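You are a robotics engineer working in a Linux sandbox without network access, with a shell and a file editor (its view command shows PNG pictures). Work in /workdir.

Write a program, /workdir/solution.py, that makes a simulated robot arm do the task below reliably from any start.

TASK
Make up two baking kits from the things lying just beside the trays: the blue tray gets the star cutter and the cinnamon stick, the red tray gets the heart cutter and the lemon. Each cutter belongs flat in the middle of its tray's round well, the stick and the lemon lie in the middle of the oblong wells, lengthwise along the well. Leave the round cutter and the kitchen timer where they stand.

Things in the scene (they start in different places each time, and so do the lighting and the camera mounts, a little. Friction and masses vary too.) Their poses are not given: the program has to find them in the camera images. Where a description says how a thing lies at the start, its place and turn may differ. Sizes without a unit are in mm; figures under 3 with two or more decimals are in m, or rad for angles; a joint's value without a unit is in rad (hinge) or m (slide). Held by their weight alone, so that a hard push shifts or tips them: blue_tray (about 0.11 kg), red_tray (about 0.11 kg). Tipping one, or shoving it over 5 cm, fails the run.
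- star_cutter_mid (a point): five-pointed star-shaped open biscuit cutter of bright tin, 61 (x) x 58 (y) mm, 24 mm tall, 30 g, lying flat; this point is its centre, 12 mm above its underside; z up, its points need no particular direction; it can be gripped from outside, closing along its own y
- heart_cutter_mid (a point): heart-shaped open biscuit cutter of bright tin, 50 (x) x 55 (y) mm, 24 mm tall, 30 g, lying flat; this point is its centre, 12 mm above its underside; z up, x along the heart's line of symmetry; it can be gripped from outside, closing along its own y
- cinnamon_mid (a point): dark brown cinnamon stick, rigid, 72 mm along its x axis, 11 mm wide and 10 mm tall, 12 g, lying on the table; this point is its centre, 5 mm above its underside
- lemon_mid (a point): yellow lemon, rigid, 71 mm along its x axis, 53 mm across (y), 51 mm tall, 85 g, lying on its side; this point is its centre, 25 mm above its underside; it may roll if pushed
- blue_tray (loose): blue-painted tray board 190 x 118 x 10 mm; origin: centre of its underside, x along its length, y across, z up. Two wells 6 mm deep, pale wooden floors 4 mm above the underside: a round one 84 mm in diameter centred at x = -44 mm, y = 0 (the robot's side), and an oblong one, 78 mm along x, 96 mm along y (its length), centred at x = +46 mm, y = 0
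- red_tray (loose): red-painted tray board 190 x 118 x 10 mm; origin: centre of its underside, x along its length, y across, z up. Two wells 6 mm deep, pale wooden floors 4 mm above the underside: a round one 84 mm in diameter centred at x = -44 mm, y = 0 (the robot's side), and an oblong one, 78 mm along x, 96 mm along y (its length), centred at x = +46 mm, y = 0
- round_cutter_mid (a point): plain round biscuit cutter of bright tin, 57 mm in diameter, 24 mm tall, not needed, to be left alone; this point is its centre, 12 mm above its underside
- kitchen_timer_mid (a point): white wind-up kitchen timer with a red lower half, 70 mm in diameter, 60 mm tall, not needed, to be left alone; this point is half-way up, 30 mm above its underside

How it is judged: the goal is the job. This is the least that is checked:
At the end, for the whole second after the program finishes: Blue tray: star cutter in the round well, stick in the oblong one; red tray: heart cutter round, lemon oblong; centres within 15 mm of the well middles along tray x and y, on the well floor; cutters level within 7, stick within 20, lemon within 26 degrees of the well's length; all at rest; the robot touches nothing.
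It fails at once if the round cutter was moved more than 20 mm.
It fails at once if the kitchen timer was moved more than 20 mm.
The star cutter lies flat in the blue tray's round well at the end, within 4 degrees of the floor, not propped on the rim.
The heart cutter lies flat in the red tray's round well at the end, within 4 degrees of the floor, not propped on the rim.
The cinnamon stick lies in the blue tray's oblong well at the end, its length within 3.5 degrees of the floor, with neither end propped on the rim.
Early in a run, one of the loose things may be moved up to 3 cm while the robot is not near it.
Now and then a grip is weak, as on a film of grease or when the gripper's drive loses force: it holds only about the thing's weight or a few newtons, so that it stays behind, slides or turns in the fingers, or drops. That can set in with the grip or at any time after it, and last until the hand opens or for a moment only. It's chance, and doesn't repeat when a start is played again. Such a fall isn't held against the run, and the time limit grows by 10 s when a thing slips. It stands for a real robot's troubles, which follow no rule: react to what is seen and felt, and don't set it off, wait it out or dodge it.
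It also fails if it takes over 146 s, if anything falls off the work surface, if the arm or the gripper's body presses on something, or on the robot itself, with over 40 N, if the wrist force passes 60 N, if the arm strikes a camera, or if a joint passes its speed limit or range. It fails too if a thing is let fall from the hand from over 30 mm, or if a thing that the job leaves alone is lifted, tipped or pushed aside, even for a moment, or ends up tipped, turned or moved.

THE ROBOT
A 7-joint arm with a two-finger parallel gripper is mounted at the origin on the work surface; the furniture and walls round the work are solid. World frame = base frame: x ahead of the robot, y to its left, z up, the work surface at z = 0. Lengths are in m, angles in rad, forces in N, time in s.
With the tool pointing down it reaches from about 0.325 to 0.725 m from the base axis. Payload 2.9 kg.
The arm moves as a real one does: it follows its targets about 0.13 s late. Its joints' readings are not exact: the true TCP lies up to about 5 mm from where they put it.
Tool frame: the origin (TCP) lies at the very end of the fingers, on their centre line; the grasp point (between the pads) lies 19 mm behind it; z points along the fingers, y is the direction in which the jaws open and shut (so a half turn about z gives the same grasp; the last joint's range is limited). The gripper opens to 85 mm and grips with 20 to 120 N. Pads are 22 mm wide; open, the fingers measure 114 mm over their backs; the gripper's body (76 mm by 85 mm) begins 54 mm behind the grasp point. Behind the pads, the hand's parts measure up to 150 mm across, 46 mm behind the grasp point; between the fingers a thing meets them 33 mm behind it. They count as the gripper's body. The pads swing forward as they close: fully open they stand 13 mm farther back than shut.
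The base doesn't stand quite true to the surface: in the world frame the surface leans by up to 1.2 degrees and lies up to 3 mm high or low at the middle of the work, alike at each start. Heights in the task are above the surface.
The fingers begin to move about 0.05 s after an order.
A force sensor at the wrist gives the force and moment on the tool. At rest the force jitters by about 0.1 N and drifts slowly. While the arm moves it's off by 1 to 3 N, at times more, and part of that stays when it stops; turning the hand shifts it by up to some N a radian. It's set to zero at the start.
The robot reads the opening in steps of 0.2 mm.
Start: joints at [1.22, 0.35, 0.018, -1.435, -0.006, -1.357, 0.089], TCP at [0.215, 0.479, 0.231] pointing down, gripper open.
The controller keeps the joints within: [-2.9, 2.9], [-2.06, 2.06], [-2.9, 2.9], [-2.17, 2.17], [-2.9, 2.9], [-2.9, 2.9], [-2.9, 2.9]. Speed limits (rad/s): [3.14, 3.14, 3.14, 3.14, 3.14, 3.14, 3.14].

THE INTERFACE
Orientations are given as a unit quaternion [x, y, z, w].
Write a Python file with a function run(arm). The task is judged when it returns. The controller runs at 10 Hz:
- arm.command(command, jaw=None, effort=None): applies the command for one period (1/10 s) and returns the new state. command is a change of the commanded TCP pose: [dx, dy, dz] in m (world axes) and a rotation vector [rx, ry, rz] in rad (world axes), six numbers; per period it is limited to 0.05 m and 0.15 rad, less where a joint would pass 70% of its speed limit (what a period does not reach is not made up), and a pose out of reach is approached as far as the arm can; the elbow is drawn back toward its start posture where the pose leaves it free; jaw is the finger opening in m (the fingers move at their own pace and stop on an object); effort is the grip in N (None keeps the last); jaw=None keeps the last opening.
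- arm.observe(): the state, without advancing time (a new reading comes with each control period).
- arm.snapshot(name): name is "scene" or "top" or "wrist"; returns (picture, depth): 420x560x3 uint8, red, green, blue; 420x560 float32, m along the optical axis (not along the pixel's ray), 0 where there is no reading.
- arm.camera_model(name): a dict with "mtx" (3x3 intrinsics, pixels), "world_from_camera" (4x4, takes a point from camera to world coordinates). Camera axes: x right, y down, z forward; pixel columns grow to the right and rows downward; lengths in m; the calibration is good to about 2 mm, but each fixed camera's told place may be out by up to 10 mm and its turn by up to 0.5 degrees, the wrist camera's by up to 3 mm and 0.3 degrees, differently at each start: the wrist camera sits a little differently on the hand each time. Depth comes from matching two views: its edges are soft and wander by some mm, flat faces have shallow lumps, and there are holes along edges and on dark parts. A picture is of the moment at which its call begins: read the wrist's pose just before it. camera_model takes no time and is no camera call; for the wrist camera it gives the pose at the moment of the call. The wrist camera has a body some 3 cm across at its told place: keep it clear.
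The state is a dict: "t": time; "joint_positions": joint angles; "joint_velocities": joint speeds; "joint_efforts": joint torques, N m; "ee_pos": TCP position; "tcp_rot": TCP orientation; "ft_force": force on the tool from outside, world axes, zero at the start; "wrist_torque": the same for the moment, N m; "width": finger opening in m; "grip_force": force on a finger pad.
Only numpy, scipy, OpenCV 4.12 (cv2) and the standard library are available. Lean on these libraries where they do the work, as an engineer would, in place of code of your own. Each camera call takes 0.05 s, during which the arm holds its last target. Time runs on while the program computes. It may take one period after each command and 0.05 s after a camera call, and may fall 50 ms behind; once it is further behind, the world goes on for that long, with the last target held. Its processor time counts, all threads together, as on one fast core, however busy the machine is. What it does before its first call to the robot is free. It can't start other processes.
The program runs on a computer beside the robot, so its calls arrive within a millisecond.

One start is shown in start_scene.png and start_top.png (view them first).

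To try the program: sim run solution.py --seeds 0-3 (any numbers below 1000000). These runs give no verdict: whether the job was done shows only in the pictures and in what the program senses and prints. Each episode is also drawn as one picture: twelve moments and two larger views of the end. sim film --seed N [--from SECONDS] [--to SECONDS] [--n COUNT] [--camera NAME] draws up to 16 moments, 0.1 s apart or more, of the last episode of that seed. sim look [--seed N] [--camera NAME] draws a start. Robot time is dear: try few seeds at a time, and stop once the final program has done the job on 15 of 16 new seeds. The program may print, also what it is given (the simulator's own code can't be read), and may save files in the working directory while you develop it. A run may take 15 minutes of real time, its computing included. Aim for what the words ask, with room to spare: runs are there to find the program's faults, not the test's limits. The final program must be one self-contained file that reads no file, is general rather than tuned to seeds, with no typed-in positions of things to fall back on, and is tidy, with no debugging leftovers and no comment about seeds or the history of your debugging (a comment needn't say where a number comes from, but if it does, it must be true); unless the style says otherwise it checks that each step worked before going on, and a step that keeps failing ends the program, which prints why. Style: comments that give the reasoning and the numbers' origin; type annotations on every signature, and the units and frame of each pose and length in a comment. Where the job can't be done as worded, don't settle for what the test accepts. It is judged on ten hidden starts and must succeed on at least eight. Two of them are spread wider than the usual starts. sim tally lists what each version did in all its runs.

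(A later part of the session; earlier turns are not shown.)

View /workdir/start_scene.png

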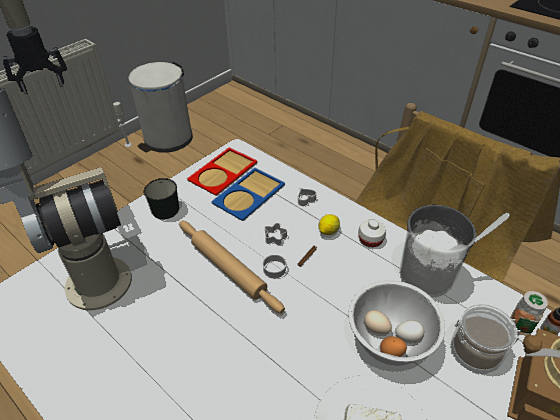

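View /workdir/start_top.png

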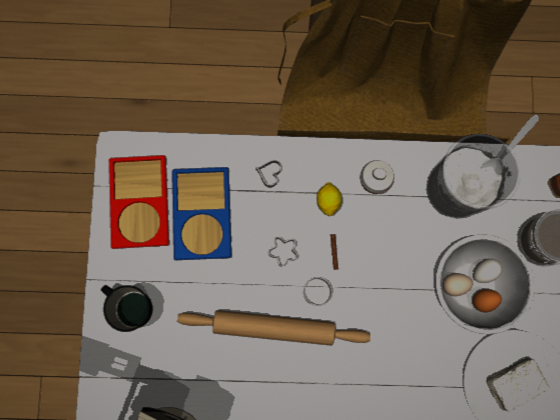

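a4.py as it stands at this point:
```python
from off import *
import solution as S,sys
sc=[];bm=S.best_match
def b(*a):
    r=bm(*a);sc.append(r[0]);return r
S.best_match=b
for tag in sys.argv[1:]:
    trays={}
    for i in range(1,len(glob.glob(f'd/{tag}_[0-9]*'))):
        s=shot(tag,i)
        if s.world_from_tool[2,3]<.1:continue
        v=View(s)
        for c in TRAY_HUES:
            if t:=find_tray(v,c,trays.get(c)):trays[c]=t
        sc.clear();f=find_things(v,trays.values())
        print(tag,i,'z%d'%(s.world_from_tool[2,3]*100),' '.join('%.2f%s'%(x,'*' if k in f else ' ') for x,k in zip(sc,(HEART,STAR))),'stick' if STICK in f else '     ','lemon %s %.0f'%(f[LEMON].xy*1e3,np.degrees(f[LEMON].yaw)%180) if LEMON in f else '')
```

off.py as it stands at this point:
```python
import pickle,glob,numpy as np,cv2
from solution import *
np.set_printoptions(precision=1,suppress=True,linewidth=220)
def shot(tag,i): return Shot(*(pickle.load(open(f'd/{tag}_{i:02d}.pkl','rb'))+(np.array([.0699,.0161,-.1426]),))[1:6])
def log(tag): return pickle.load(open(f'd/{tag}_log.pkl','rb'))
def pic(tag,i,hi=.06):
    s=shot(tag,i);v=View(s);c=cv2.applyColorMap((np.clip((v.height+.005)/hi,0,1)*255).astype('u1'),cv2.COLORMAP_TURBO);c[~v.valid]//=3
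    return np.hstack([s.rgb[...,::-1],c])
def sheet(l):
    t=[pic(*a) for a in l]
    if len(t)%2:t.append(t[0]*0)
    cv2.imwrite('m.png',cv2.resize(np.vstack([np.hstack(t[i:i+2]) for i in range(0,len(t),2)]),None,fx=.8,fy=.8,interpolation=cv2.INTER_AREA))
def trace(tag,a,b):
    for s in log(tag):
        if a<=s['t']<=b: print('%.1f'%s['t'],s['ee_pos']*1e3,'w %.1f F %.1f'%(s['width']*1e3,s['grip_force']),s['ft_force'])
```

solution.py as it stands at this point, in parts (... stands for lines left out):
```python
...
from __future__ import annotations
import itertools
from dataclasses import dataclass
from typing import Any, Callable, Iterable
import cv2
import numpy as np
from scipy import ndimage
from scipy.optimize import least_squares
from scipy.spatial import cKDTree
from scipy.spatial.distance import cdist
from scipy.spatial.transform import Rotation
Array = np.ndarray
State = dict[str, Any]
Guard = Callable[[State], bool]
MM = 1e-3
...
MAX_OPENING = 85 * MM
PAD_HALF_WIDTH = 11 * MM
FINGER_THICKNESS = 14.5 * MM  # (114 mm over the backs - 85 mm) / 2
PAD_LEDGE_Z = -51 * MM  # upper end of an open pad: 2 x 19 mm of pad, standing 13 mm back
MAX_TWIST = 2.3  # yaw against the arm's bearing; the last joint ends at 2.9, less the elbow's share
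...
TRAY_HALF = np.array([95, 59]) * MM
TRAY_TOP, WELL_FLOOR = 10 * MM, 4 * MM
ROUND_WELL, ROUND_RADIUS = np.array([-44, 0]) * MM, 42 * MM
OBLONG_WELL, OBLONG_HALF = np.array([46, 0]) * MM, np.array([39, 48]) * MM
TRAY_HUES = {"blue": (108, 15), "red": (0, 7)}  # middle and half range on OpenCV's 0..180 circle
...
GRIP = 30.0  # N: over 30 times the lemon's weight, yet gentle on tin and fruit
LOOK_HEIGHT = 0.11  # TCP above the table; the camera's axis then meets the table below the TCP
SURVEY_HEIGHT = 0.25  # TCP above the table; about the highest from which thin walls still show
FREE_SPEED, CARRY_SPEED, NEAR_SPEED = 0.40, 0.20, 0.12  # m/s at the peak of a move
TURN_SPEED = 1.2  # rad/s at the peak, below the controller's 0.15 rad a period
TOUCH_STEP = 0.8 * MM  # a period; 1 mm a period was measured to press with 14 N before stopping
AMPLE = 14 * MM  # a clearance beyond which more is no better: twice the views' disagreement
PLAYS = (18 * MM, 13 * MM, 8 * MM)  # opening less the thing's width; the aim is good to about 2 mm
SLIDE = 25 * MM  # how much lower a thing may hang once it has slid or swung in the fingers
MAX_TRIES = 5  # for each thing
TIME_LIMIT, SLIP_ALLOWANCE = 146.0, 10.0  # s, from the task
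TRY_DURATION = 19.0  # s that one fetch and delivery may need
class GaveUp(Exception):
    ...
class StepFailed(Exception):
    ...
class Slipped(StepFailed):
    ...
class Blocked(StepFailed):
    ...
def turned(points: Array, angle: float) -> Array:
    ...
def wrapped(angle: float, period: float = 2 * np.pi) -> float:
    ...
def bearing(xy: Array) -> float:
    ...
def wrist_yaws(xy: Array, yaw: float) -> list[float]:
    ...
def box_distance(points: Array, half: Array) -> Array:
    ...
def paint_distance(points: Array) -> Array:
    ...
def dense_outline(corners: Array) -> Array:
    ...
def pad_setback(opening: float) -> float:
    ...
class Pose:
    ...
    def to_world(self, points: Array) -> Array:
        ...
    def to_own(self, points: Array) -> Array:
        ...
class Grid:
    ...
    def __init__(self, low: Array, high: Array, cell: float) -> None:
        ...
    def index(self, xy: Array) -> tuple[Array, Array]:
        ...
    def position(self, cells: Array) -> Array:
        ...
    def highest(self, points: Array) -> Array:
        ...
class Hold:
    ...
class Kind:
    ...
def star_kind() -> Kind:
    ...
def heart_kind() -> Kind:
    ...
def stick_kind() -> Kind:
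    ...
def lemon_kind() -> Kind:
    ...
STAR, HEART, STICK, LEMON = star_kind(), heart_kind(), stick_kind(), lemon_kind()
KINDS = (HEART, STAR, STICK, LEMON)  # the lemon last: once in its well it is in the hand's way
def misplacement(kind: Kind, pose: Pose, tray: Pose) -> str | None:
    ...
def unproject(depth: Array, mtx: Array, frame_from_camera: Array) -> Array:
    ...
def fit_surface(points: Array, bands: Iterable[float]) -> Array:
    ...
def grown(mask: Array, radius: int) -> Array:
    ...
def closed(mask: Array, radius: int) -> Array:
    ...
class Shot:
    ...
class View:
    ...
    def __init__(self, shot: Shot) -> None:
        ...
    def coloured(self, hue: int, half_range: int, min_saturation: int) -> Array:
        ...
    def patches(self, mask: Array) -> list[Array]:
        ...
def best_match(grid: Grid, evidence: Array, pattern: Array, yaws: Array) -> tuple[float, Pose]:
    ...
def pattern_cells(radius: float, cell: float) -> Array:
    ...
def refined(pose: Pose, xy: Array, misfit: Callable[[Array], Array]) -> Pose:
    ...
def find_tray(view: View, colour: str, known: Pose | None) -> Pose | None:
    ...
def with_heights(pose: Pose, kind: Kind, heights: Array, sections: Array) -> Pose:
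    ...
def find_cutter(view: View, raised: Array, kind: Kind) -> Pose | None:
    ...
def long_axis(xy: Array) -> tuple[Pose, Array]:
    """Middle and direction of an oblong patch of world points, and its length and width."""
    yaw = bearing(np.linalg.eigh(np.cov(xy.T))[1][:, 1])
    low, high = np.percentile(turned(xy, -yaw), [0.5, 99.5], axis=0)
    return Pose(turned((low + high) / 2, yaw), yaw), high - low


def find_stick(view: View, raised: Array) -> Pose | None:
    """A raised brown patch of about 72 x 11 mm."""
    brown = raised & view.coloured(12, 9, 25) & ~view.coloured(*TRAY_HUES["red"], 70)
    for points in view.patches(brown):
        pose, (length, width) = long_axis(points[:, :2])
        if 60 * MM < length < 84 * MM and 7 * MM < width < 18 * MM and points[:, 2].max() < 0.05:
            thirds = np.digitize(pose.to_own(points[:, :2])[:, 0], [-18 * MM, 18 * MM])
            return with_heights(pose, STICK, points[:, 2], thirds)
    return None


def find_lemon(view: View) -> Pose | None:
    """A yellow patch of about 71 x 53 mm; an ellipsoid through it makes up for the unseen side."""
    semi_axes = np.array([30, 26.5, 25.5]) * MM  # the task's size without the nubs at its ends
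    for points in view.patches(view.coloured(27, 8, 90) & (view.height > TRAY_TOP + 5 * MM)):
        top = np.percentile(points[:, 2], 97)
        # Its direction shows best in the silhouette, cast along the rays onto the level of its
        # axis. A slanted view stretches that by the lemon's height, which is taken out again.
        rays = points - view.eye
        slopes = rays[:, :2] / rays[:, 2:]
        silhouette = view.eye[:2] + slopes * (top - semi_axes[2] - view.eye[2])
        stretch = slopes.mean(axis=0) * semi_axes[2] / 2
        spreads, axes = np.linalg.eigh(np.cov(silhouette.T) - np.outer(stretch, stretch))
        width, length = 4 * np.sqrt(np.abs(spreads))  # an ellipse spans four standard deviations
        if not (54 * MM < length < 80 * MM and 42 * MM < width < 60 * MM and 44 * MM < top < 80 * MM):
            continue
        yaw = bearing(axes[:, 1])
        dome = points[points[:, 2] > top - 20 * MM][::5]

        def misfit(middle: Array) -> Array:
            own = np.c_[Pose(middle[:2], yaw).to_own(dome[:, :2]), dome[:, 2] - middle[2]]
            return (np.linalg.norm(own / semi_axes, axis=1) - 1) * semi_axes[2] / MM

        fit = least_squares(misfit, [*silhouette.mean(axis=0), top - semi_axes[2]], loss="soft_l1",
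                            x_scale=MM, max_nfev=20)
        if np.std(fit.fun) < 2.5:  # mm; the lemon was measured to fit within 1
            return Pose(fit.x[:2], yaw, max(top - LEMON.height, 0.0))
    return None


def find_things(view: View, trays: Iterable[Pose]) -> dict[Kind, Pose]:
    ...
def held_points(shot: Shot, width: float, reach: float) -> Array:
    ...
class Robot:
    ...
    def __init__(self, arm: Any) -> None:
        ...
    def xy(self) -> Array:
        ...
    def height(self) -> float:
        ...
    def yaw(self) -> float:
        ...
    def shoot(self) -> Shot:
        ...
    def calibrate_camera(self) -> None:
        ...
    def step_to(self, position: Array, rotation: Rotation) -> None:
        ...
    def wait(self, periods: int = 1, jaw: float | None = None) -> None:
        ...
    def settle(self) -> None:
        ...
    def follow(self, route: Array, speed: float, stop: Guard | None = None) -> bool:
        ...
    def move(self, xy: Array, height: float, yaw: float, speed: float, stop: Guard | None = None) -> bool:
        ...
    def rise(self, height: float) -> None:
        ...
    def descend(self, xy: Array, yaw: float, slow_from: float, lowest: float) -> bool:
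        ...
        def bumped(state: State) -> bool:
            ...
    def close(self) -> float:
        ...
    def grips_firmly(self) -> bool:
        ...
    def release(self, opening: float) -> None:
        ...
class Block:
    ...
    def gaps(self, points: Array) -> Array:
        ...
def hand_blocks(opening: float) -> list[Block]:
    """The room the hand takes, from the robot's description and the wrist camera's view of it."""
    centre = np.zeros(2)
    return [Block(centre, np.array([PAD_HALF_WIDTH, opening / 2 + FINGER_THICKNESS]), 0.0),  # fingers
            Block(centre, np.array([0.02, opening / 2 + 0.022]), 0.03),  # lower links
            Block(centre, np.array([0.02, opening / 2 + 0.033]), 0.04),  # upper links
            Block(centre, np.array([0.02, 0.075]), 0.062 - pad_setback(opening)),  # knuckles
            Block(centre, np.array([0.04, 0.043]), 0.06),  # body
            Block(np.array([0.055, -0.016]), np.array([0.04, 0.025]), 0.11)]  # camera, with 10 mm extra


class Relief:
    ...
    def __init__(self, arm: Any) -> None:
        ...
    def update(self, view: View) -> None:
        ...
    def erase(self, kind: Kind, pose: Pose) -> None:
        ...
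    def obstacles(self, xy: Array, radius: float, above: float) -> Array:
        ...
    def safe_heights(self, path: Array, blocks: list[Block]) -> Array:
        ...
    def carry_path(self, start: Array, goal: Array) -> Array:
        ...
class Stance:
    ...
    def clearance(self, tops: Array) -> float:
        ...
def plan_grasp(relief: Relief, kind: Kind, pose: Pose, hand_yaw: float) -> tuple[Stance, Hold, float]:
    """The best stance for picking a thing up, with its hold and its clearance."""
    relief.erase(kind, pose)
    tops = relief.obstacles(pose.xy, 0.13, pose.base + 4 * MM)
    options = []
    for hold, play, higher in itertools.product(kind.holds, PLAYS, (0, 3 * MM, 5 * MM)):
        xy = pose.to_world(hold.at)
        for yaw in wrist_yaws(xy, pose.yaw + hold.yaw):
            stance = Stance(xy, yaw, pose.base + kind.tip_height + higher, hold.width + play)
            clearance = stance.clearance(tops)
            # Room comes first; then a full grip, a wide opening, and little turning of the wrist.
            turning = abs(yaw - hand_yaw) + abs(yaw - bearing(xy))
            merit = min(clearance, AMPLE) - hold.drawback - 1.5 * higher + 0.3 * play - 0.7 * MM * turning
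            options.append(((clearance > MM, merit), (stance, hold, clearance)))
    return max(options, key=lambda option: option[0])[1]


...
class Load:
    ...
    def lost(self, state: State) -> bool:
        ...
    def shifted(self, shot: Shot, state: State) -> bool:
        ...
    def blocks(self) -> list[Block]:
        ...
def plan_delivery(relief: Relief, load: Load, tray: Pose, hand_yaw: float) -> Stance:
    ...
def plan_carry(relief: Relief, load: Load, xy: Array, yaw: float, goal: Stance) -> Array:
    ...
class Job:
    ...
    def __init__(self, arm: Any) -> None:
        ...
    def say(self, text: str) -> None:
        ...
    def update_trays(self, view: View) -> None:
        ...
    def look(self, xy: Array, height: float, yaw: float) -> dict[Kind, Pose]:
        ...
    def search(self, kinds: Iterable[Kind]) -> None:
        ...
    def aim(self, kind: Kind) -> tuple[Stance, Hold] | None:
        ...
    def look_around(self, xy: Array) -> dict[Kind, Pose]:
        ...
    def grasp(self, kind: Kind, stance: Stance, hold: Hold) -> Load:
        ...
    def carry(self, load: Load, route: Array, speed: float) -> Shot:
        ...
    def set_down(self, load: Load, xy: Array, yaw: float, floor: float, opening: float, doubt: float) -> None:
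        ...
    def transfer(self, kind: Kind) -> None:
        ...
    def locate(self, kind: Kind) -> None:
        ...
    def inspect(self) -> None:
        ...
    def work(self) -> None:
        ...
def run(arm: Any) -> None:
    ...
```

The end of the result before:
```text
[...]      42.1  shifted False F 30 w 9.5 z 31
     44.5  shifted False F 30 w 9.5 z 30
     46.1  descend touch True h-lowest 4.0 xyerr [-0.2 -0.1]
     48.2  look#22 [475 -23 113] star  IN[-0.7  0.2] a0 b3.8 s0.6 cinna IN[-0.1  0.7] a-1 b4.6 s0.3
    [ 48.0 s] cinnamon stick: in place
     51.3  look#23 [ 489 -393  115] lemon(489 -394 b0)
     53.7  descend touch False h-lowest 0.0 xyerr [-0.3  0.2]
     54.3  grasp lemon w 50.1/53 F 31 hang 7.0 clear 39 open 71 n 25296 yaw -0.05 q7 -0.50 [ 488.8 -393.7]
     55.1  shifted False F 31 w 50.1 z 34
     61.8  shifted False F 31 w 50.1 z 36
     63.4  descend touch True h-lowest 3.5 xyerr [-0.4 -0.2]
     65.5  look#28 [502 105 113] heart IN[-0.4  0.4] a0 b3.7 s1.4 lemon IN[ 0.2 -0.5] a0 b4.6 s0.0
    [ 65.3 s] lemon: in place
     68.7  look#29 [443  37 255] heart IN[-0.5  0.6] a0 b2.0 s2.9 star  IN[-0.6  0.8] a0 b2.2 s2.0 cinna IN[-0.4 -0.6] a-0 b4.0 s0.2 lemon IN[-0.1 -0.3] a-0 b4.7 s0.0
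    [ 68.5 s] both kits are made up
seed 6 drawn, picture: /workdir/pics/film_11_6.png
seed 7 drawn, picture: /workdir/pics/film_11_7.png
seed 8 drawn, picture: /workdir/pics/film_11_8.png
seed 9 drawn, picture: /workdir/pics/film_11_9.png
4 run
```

```bash
cd /workdir; python3 a4.py 651385 138520 987863 501151 130610| grep -E "0\.[6-9][0-9] "; python3 -c "
from off import *
sheet([('130610',21),('130610',22),('130610',31),('130610',39),('651385',9),('138520',10)])
"
```

View /workdir/m.png

```text
651385 7 z11 0.92* 0.66        lemon [ 376.9 -274.2] 148
651385 9 z11 0.93* 0.76        lemon [ 377. -274.] 148
651385 10 z11 0.93* 0.82        lemon [ 376.9 -274. ] 148
138520 10 z14 0.92* 0.80        
138520 21 z11 0.68  0.90*       
987863 1 z24 0.72  0.31
```

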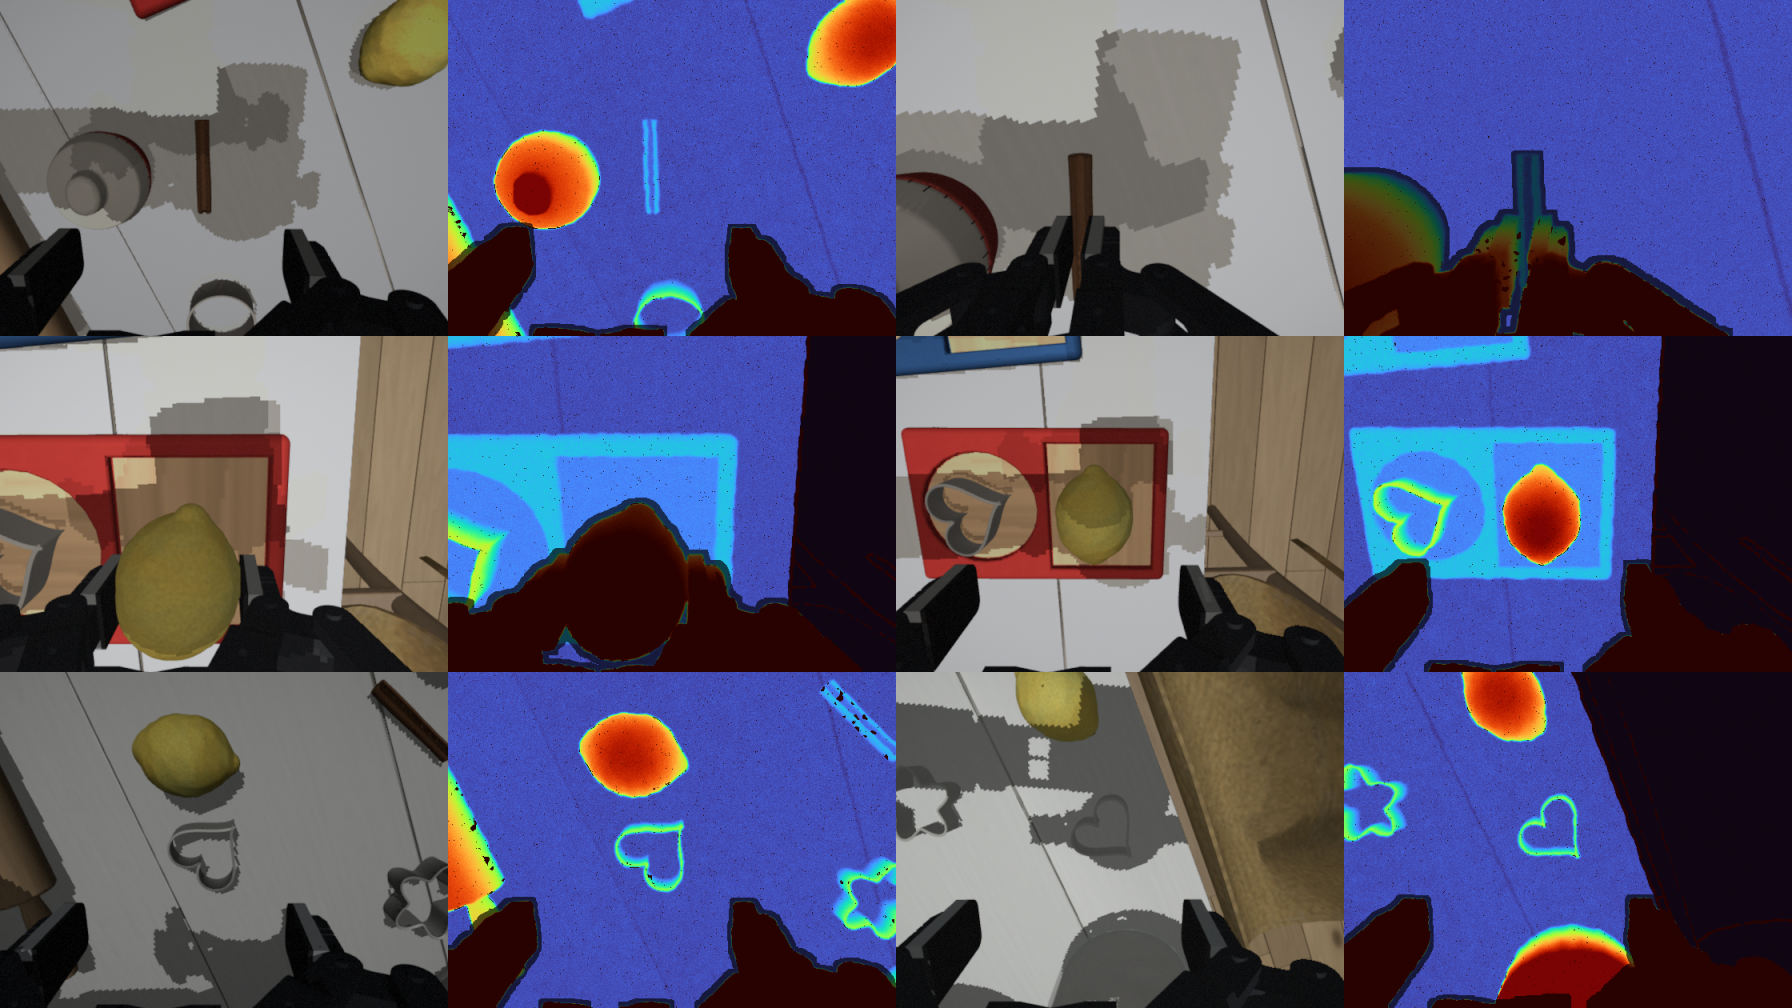

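```bash
cd /workdir; sed -n '1,/^    i=s.index/p' p1.py > ed.py; cat ed.py - > p2.py <<'E'
rep('''            Block(centre, np.array([0.02, 0.075]), 0.062 - pad_setback(opening)),  # knuckles
''','''            Block(centre, np.array([0.02, min(opening / 2 + 0.045, 0.075)]), 0.052),  # their joints
            Block(centre, np.array([0.02, 0.075]), 0.072 - pad_setback(opening)),  # knuckles
''')
rep('''            merit = min(clearance, AMPLE) - hold.drawback - 1.5 * higher + 0.3 * play - 0.7 * MM * turning
''','''            forgone = higher / (kind.height - kind.tip_height)
            merit = min(clearance, AMPLE) - hold.drawback + 0.3 * play - (30 * forgone + 0.7 * turning) * MM
''')
span('''    """A raised brown patch''','''            thirds =''','''    """A raised brown patch that fills a box of about 72 x 11 mm."""
    brown = raised & view.solid & view.coloured(12, 9, 25) & ~view.coloured(*TRAY_HUES["red"], 70)
    for points in view.patches(brown & ~grown(lemon_pixels(view), 4)):  # the lemon's edge looks brown
        pose, (length, width) = long_axis(points[:, :2])
        if not (60 * MM < length < 84 * MM and 7 * MM < width < 18 * MM and points[:, 2].max() < 0.05):
            continue
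        area = len(np.unique(points[:, :2] // (2 * MM), axis=0)) * (2 * MM) ** 2
        if area > 0.6 * length * width:
''')
rep('''def find_stick(''','''def lemon_pixels(view: View) -> Array:
    """Yellow that stands above the trays, whose wooden floors can have the same hue."""
    return view.coloured(27, 8, 90) & (view.height > TRAY_TOP + 5 * MM)


def find_stick(''')
rep('view.patches(view.coloured(27, 8, 90) & (view.height > TRAY_TOP + 5 * MM))','view.patches(lemon_pixels(view))')
open('solution.py','w').write(s)
E
python3 a4.py 651385 138520 987863 501151 130610 013920 700098 085178 > b0; python3 p2.py;  python3 a4.py 651385 138520 987863 501151 130610 013920 700098 085178 > b1; diff b0 b1
cat > drop_tail.py <<'E'

_run2=run
def run(arm):
    rng=np.random.default_rng(int(abs(arm.camera_model('top')['world_from_camera'][0,3])*1e7))
    todo={k.name:rng.uniform(.012,.13) for k in rng.permutation(np.array(KINDS,object))[:3]}
    S={'on':None,'n':0}
    class A:
        def __getattr__(s,n):return getattr(arm,n)
        def command(s,c,jaw=None,effort=None):
            st=arm.observe()
            if S['on'] and np.linalg.norm(st['ee_pos'][:2]-S['on'][1])<todo[S['on'][0]]+.015:
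                print('%5.1f'%st['t'],' >>> DROP',S['on'][0],todo.pop(S['on'][0]),st['ee_pos']*1e3);S['on']=None;S['n']=3;jaw=st['width']+.01
            elif S['n']:
                S['n']-=1
                if not S['n']:jaw=0.
            return arm.command(c,jaw=jaw,effort=effort)
    o=Job.carry
    def carry(s,load,route,speed):
        if speed==CARRY_SPEED and load.kind.name in todo:S['on']=(load.kind.name,route[-1,:2])
        return o(s,load,route,speed)
    Job.carry=carry
    _run2(A())
E
cat > drop.sh <<'E'
cat solution.py dev_tail.py drop_tail.py > drop.py; sim run drop.py --seeds $1
E
bash drop.sh 10-13 | grep -vE "shifted False|touch False"
```

```text
3c3
< 651385 3 z25 0.86* 0.39        lemon [ 376.6 -274.2] 147
---
> 651385 3 z25 0.86* 0.39  stick lemon [ 376.6 -274.2] 147
21c21
< 138520 1 z25 0.39  0.49        
---
> 138520 1 z25 0.39  0.49  stick 
23c23
< 138520 3 z25 0.39  0.56        
---
> 138520 3 z25 0.39  0.56  stick 
56c56
< 501151 1 z25 0.98* 0.35        
---
> 501151 1 z25 0.98* 0.35  stick 
85c85
< 130610 39 z11 0.95* 0.31  stick lemon [550.7 -55.3] 87
---
> 130610 39 z11 0.95* 0.31        lemon [550.7 -55.3] 87
100c100
< 700098 1 z25 0.32  0.29        lemon [ 389.2 -229.9] 6
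---
> 700098 1 z25 0.32  0.29  stick lemon [ 389.2 -229.9] 6
113c113
< 085178 1 z26 0.52  0.38        
---
> 085178 1 z26 0.52  0.38  stick 
seed 10: ran (85.15 s, 2.5 s of it while the program computed)
  peaks (forces smoothed over 0.04 s; joint_speed as a share of its limit): {'wrist_N': 14.23, 'joint_speed': 0.42}
  printed:
    tag 026835
    cam [-0.9 -2.4  1.3]
      3.5  look#1 [414  -4 255] star (378 -213 b0)
      5.5  look#2 [521 -46 255] heart(366 -301 b0) lemon(564 -199 b1)
      8.1  look#3 [ 375 -328  255] heart(363 -304 b0) star (376 -216 b0)
     10.2  look#4 [ 525 -328  254] heart(364 -303 b0) star (377 -216 b0) cinna(544 -387 b0) lemon(562 -200 b0)
     11.8  look#5 [ 361 -310  116] heart(364 -304 b0)
     14.8  grasp heart cutter w 47.9/48 F 32 hang 5.9 clear 22 open 66 n 9158 yaw -0.36 q7 -0.29 [ 363.4 -310.7]
     17.8  >>> DROP heart cutter 0.024568421781795042 [421.3 -89.3  37. ]
    [ 19.2 s] heart cutter: it slipped out of the fingers
     20.8  look#8 [451 -70 114] heart IN[-7.7 -6.6] a0 b3.8 s1.2 star (379 -214 b0)
     21.7  look#9 [449 -77 116] heart IN[-8.1 -6.7] a0 b3.7 s1.0 star (379 -214 b0)
     24.5  grasp heart cutter w 47.7/48 F 31 hang 8.9 clear 53 open 66 n 10551 yaw -0.12 q7 0.02 [447.3 -77.1]
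     28.2  descend touch True h-lowest 3.2 xyerr [-0.6 -0.2]
     30.3  look#14 [453 -69 114] heart IN[-0.2 -0.4] a0 b3.8 s0.9 star (379 -214 b0)
    [ 30.1 s] heart cutter: in place
     32.5  look#15 [ 379 -210  115] star (378 -216 b0)
     35.6  grasp star cutter w 55.9/59 F 32 hang 3.8 clear 38 open 77 n 10915 yaw -0.14 q7 -0.32 [ 378.2 -212.6]
     43.0  descend touch True h-lowest 4.1 xyerr [-0.5 -0.2]
     45.1  look#20 [463  84 114] star  IN[-1.3 -0.4] a0 b3.9 s0.3
    [ 44.9 s] star cutter: in place
     48.9  look#21 [ 543 -387  114] cinna(544 -387 b0)
     52.4  grasp cinnamon stick w 9.4/11 F 30 hang 2.4 clear 44 open 29 n 734 yaw -0.59 q7 0.06 [ 543.6 -386.9]
     55.8  >>> DROP cinnamon stick 0.0917131038474057 [540.9 -21.4  40. ]
    [ 57.7 s] cinnamon stick: it slipped out of the fingers
     59.3  look#24 [552  53 113] cinna(541 -4 b11)
     60.8  look#25 [541  -3 114] heart IN[-0.2 -0.3] a0 b3.8 s1.4 cinna(541 -4 b11)
     63.8  grasp cinnamon stick w 9.5/11 F 31 hang 2.4 clear -11 open 29 n 953 yaw -1.41 q7 1.49 [541.3  -4.3]
     67.9  descend touch True h-lowest 4.0 xyerr [-0.1 -0.1]
     70.0  look#30 [557  78 113] star  IN[-0.9 -1.6] a0 b3.7 s0.6 cinna IN[0.4 0.4] a-0 b4.8 s0.8
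    [ 69.8 s] cinnamon stick: in place
     71.8  look#31 [ 564 -196  115] lemon(564 -200 b0)
     74.6  grasp lemon w 50.2/53 F 31 hang 7.0 clear 6 open 61 n 24232 yaw -1.07 q7 0.85 [ 563.6 -200.5]
     76.4  >>> DROP lemon 0.02078061560141073 [554.9 -80.8  37.8]
     77.6  shifted True F 31 w 46.8 z 37
    [ 77.5 s] lemon: it slid in the fingers on the way
     78.6  descend touch True h-lowest 25.3 xyerr [-0.9 -0.6]
     80.5  look#36 [535 -53 109] heart IN[-0.9 -0.5] a0 b3.7 s0.9 lemon IN[ 5.  -4.4] a-0 b4.4 s0.0
    [ 80.4 s] lemon: in place
     83.7  look#37 [500  10 254] heart IN[-1.4 -0.2] a0 b2.3 s1.9 star  IN[-1.3 -1.1] a0 b2.5 s2.1 cinna IN[0.5 1. ] a-0 b4.3 s1.0 lemon IN[ 4.9 -3.7] a0 b4.5 s0.0
    [ 83.5 s] both kits are made up
seed 11: ran (97.85 s, 2.6 s of it while the program computed)
  peaks (forces smoothed over 0.04 s; joint_speed as a share of its limit): {'wrist_N': 12.98, 'joint_speed': 0.42}
  printed:
    tag 352102
    cam [-1.7  0.   1.1]
      3.4  look#1 [411 -10 254]
      5.5  look#2 [509 -58 254] star (396 -264 b0)
      8.1  look#3 [ 366 -334  256] star (395 -266 b0) cinna(377 -424 b0)
     10.2  look#4 [ 515 -344  253] heart(563 -423 b0) star (395 -266 b0) cinna(377 -424 b0) lemon(569 -301 b1)
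     11.7  look#5 [ 570 -416  114] heart(563 -421 b0)
     14.7  grasp heart cutter w 54.1/55 F 32 hang 4.6 clear 27 open 73 n 10124 yaw 0.41 q7 -0.91 [ 571.2 -417.7]
     19.3  >>> DROP heart cutter 0.06390874600161188 [ 420.6 -107.7   36.1]
    [ 21.3 s] heart cutter: it slipped out of the fingers
     23.3  look#8 [466 -62 111] heart(427 -104 b9)
     24.5  look#9 [431 -93 113] heart(427 -104 b10)
     27.3  grasp heart cutter w 54.1/55 F 32 hang 4.6 clear 81 open 73 n 9989 yaw 1.12 q7 -1.27 [430.8 -96. ]
     31.2  descend touch True h-lowest 3.3 xyerr [-0.9  0.7]
     33.3  look#14 [471 -59 113] heart IN[-1.4 -0.7] a0 b3.8 s0.9
    [ 33.1 s] heart cutter: in place
     35.6  look#15 [ 394 -262  115] star (396 -264 b0)
     38.9  grasp star cutter w 55.6/59 F 31 hang 3.8 clear 23 open 77 n 10426 yaw 0.27 q7 -0.81 [ 395.1 -261.6]
     42.2  >>> DROP star cutter 0.017159343487232373 [423.6  63.   35.6]
    [ 43.3 s] star cutter: it slipped out of the fingers
     44.9  look#18 [438  79 111] heart IN[-1.4  0.3] a0 b3.7 s1.1 star  IN[ -5.2 -10.2] a0 b4.0 s0.7
     45.8  look#19 [433  65 116] heart IN[-1.3 -0. ] a0 b3.7 s0.8 star  IN[ -5.3 -10.2] a0 b4.0 s0.3
     48.7  grasp star cutter w 55.6/59 F 30 hang 6.8 clear 51 open 77 n 12163 yaw 0.09 q7 0.12 [431.6  65.1]
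     52.5  descend touch True h-lowest 3.1 xyerr [-0.4 -0.4]
     54.6  look#24 [436  74 114] heart IN[-1.5  0.1] a0 b3.7 s1.0 star  IN[0.7 0.1] a0 b4.0 s0.4
    [ 54.4 s] star cutter: in place
     57.7  look#25 [ 377 -423  116] cinna(377 -424 b0)
     60.9  grasp cinnamon stick w 9.5/11 F 31 hang 2.4 clear 14 open 29 n 964 yaw -0.10 q7 -0.67 [ 377.3 -423.6]
     70.4  descend touch True h-lowest 4.3 xyerr [ 0.2 -0.1]
     72.5  look#30 [526  67 113] star  IN[ 0.6 -0.9] a0 b3.8 s0.6 cinna IN[ 0.3 -0.5] a-0 b4.7 s0.6
    [ 72.3 s] cinnamon stick: in place
     74.3  look#31 [ 568 -303  114] lemon(570 -300 b1)
     77.0  grasp lemon w 50.2/53 F 31 hang 12.0 clear 12 open 61 n 22003 yaw -0.99 q7 0.63 [ 569.8 -300.1]
     79.1  >>> DROP lemon 0.03948911717517716 [ 565.8 -118.1   42.5]
    [ 80.9 s] lemon: it slipped out of the fingers
     82.5  look#34 [558 -71 110] heart IN[-0.9 -1.1] a0 b3.9 s0.6 lemon IN[  3.9 -25.4] a8 b4.7 s0.0
     83.8  look#35 [ 552 -111  113] lemon IN[  4.1 -25.4] a6 b4.6 s0.0
     87.1  grasp lemon w 48.7/53 F 31 hang 7.0 clear 21 open 71 n 25360 yaw -1.62 q7 1.51 [ 552.7 -111.1]
     90.9  descend touch True h-lowest 3.5 xyerr [-0.3 -0.1]
     93.0  look#40 [551 -85 112] heart IN[-1.1 -1. ] a0 b3.9 s1.0 lemon IN[-4.1  1.5] a-12 b4.7 s0.0
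    [ 92.8 s] lemon: in place
     96.5  look#41 [493  -3 254] heart IN[-1.  -0.2] a0 b2.2 s2.5 star  IN[ 0.6 -0.3] a0 b2.5 s1.6 cinna IN[ 0.5 -0.3] a1 b4.1 s0.3 lemon IN[-4.5  2.6] a-11 b4.6 s0.0
    [ 96.3 s] both kits are made up
seed 12: ran (113.36 s, 2.71 s of it while the program computed)
  peaks (forces smoothed over 0.04 s; joint_speed as a share of its limit): {'wrist_N': 13.45, 'joint_speed': 0.58}
  printed:
    tag 503609
    cam [ 1.6 -0.8 -1.6]
      3.4  look#1 [414  -1 255] star (380 -251 b0) cinna(251 -46 b25) lemon(454 -198 b1)
      5.5  look#2 [527 -40 253] star (380 -251 b0) lemon(453 -198 b1)
      8.0  look#3 [ 372 -322  254] star (379 -252 b0) cinna(393 -365 b0) lemon(453 -199 b1)
     10.2  look#4 [ 525 -328  253] heart(522 -406 b0) star (379 -252 b0) cinna(393 -365 b0)
     12.3  look#5 [ 526 -400  110] heart(523 -407 b0)
    [ 15.9 s] heart cutter: the grip is 47 mm and 4 N, not about 48 mm and 30 N
     17.6  look#7 [ 528 -401  113] heart(524 -406 b0)
     18.2  look#8 [ 529 -402  114] heart(524 -407 b0)
     21.1  grasp heart cutter w 47.7/48 F 31 hang 5.9 clear 31 open 66 n 8743 yaw -0.53 q7 -0.00 [ 528.7 -401.8]
     25.9  >>> DROP heart cutter 0.11338487290455469 [365.1  -8.2  40.4]
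    [ 27.2 s] heart cutter: it slipped out of the fingers
     28.7  look#11 [400  72 113] heart(366 0 b0)
     30.2  look#12 [372  -2 115] heart(366 -0 b0)
     33.2  grasp heart cutter w 47.7/48 F 32 hang 5.9 clear 14 open 61 n 8586 yaw -1.59 q7 1.59 [372.9  -2.4]
     37.5  descend touch True h-lowest 3.6 xyerr [-0.2  0.1]
     39.7  look#17 [411 100 114] heart IN[0.7 0.7] a0 b3.9 s1.0
    [ 39.6 s] heart cutter: in place
     42.3  look#18 [ 376 -251  114] star (380 -253 b0)
     45.4  grasp star cutter w 55.7/59 F 31 hang 3.8 clear 20 open 77 n 11267 yaw -1.73 q7 1.17 [ 377.3 -252.7]
     47.6  >>> DROP star cutter 0.07025870381368762 [414.8 -97.8  38.2]
    [ 48.9 s] star cutter: it slipped out of the fingers
     50.5  look#21 [478 -60 113] star (409 -85 b6)
     52.9  look#22 [406 -87 114] star (409 -85 b6)
     55.9  grasp star cutter w 56.1/59 F 29 hang 3.8 clear 74 open 77 n 12949 yaw -0.87 q7 0.72 [406.9 -86.9]
     62.6  descend touch True h-lowest 9.7 xyerr [ 0.7 -0.2]
     64.7  look#27 [480 -63 114] star  IN[1.3 2.3] a0 b3.9 s0.8
    [ 64.5 s] star cutter: in place
     66.6  look#28 [ 392 -366  115] cinna(393 -366 b0)
    [ 70.0 s] cinnamon stick: the grip is 10 mm and 0 N, not about 11 mm and 30 N
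     71.6  look#30 [ 392 -366  114] cinna(392 -366 b1)
     72.3  look#31 [ 392 -365  114] cinna(392 -366 b0)
     75.2  grasp cinnamon stick w 9.5/11 F 31 hang 2.4 clear 40 open 29 n 1235 yaw 1.11 q7 -1.77 [ 392.2 -365.6]
     79.0  >>> DROP cinnamon stick 0.033787579273063396 [533.7 -79.2  55.6]
    [ 80.9 s] cinnamon stick: it slipped out of the fingers
     82.3  look#34 [569 -67 111] star  IN[1.2 2.9] a0 b4.0 s0.9 cinna IN[  0.9 -11.1] a-2 b5.4 s0.3
     83.2  look#35 [568 -83 114] star  IN[1.3 2.7] a0 b4.0 s0.8 cinna IN[  1.1 -10.8] a-2 b5.5 s0.5
     86.1  grasp cinnamon stick w 9.5/11 F 30 hang 2.4 clear -5 open 19 n 2780 yaw 1.47 q7 -1.52 [569.1 -78.7]
     89.4  descend touch True h-lowest 4.4 xyerr [-0.5  0.4]
     91.5  look#40 [568 -66 112] star  IN[1.1 3. ] a0 b3.8 s0.5 cinna IN[-1.   0.6] a-1 b5.5 s0.6
    [ 91.3 s] cinnamon stick: in place
     94.7  look#41 [ 452 -198  114] lemon(454 -199 b1)
     98.3  grasp lemon w 50.1/53 F 31 hang 7.0 clear 30 open 71 n 24021 yaw -0.09 q7 -0.28 [ 453.7 -198.5]
    106.7  descend touch True h-lowest 5.5 xyerr [0.4 0.2]
    108.7  look#46 [494  91 114] heart IN[1.1 1.7] a0 b3.8 s1.0 lemon IN[ 1.  -0.7] a1 b4.7 s0.0
    [108.5 s] lemon: in place
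    111.9  look#47 [485  16 254] heart IN[1.  1.2] a0 b2.7 s2.0 star  IN[0.9 2.3] a0 b2.5 s1.7 cinna IN[-0.7  0.3] a-0 b5.7 s0.4 lemon IN[ 0.4 -1.7] a-2 b4.9 s0.0
    [111.7 s] both kits are made up
seed 13: ran (140.57 s, 3.48 s of it while the program computed)
  peaks (forces smoothed over 0.04 s; joint_speed as a share of its limit): {'wrist_N': 17.73, 'joint_speed': 0.41}
  printed:
    tag 259574
    cam [ 0.6  0.8 -1.1]
      3.4  look#1 [411  -3 263] star (391 -174 b0)
      5.5  look#2 [527 -31 255]
      8.0  look#3 [ 375 -328  255] heart(436 -429 b0) star (389 -176 b0) lemon(350 -341 b1)
     10.2  look#4 [ 534 -313  254] cinna(504 -322 b0) lemon(351 -341 b0)
     12.5  look#5 [ 428 -421  112] heart(435 -429 b0)
    [ 16.2 s] heart cutter: the grip is 54 mm and 1 N, not about 55 mm and 30 N
     17.8  look#7 [ 429 -422  114] heart(435 -429 b0)
     18.4  look#8 [ 429 -422  114] heart(435 -429 b0) cinna(503 -322 b0)
     21.4  grasp heart cutter w 54.1/55 F 32 hang 4.6 clear 27 open 73 n 8858 yaw -0.82 q7 0.15 [ 428.5 -422.3]
     25.3  >>> DROP heart cutter 0.0782801009492406 [495.1  20.4  38.1]
    [ 26.7 s] heart cutter: it slipped out of the fingers
     28.3  look#11 [486  97 109] heart(494 20 b6)
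     30.9  look#12 [496  26 114] heart(495 20 b5)
     33.8  grasp heart cutter w 50.2/48 F 30 hang 5.9 clear 16 open 66 n 10519 yaw -0.29 q7 0.43 [498.4  25.6]
     39.4  descend touch True h-lowest 8.8 xyerr [-1.1 -0.3]
     41.4  look#17 [478 109 113] heart IN[-1.9  1.3] a0 b3.9 s0.8
    [ 41.3 s] heart cutter: in place
     44.0  look#18 [ 390 -179  115] star (390 -175 b0)
     46.8  look#19 [ 386 -175  115] star (389 -175 b0)
     49.9  grasp star cutter w 56.7/59 F 33 hang 3.8 clear 35 open 77 n 11598 yaw -1.33 q7 0.92 [ 386.6 -175.8]
     51.5  >>> DROP star cutter 0.019199025372241395 [382.3 -74.7  35.4]
    [ 52.9 s] star cutter: it slipped out of the fingers
     54.9  look#23 [376 -51 115] star  IN[ 3.3 -8.8] a0 b3.9 s0.8
     57.2  look#24 [381 -63 115] star  IN[ 3.8 -8.6] a0 b3.9 s0.4
     60.1  grasp star cutter w 55.6/59 F 31 hang 6.8 clear 78 open 77 n 14291 yaw -0.51 q7 0.41 [382.  -63.6]
     60.9  shifted True F 30 w 55.6 z 39
     64.6  descend touch True h-lowest 3.5 xyerr [0.7 0.1]
    [ 65.0 s] star cutter: the grip gave as it was lifted
     66.6  look#27 [382 -63 115] star  IN[ 4.5 -9.1] a0 b3.9 s0.5
     67.3  look#28 [382 -63 115] star  IN[ 4.4 -9.1] a0 b3.8 s0.7
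     70.6  grasp star cutter w 55.3/59 F 32 hang 6.8 clear 78 open 77 n 14824 yaw -0.51 q7 0.40 [382.6 -64.1]
     71.3  shifted True F 31 w 55.3 z 39
     75.1  descend touch True h-lowest 3.2 xyerr [ 0.7 -0.2]
    [ 75.5 s] star cutter: the grip gave as it was lifted
     77.2  look#31 [383 -64 115] star  IN[ 3.4 -8.8] a0 b3.8 s0.6
     77.8  look#32 [382 -63 116] star  IN[ 3.2 -8.9] a0 b3.7 s0.7
     80.9  grasp star cutter w 55.6/59 F 30 hang 6.8 clear 74 open 77 n 14689 yaw -0.55 q7 0.45 [381.4 -63.8]
     81.7  shifted True F 31 w 55.6 z 39
     85.5  descend touch True h-lowest 3.3 xyerr [ 0.5 -0.2]
    [ 85.8 s] star cutter: the grip gave as it was lifted
     87.5  look#35 [381 -63 115] star  IN[ 4.4 -9.9] a0 b3.8 s1.0
     88.2  look#36 [382 -65 116] star  IN[ 4.4 -9.9] a0 b3.8 s0.6
     91.1  grasp star cutter w 55.6/59 F 31 hang 6.8 clear 76 open 77 n 14936 yaw -0.55 q7 0.43 [382.4 -64.8]
     91.9  shifted True F 30 w 55.6 z 35
     95.2  descend touch True h-lowest 3.6 xyerr [ 1.  -0.2]
    [ 95.6 s] star cutter: the grip gave as it was lifted
     97.3  look#39 [383 -65 115] star  IN[  5.1 -10.8] a0 b3.9 s0.5
    100.2  look#40 [ 503 -322  115] cinna(503 -322 b1)
    103.7  grasp cinnamon stick w 9.4/11 F 30 hang 2.4 clear 24 open 29 n 999 yaw -1.89 q7 1.40 [ 503.  -321.7]
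    110.2  descend touch True h-lowest 5.2 xyerr [-0.6  0. ]
    112.2  look#45 [469 -57 113] star  IN[  5.3 -10.9] a0 b3.8 s0.5 cinna IN[-0.6  0.8] a0 b4.7 s0.6
    [112.1 s] cinnamon stick: in place
    114.8  look#46 [ 350 -341  116] lemon(349 -341 b0)
    118.1  grasp lemon w 50.1/53 F 31 hang 7.0 clear 47 open 71 n 24830 yaw -2.26 q7 1.54 [ 349.1 -341.4]
    121.6  >>> DROP lemon 0.10569831624260007 [521.9  -1.1  40. ]
    [123.6 s] lemon: it slipped out of the fingers
    125.1  look#49 [563  78 111] heart IN[-2.3 -2.6] a0 b3.6 s1.0 lemon(529 17 b1)
    126.6  look#50 [529  16 114] lemon(529 17 b1)
    129.7  grasp lemon w 50.1/53 F 30 hang 7.0 clear 13 open 71 n 27499 yaw -1.82 q7 1.94 [529.1  16.8]
    133.7  descend touch True h-lowest 4.3 xyerr [-0.4 -0. ]
    135.8  look#55 [570 108 113] heart IN[-2.1 -2.2] a0 b4.0 s1.1 lemon IN[ 0.4 -0.5] a-1 b4.8 s0.0
    [135.6 s] lemon: in place
    139.1  look#56 [472  25 254] heart IN[-2.6 -2.3] a0 b2.3 s2.1 cinna IN[1.3 2.7] a1 b3.9 s0.8 lemon IN[-0.1 -0.4] a0 b4.7 s0.0
    [138.9 s] not done: the star cutter is 12 mm from the middle of its well
seed 10 drawn, picture: /workdir/pics/film_15_10.png
seed 11 drawn, picture: /workdir/pics/film_15_11.png
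seed 12 drawn, picture: /workdir/pics/film_15_12.png
seed 13 drawn, picture: /workdir/pics/film_15_13.png
4 run
```

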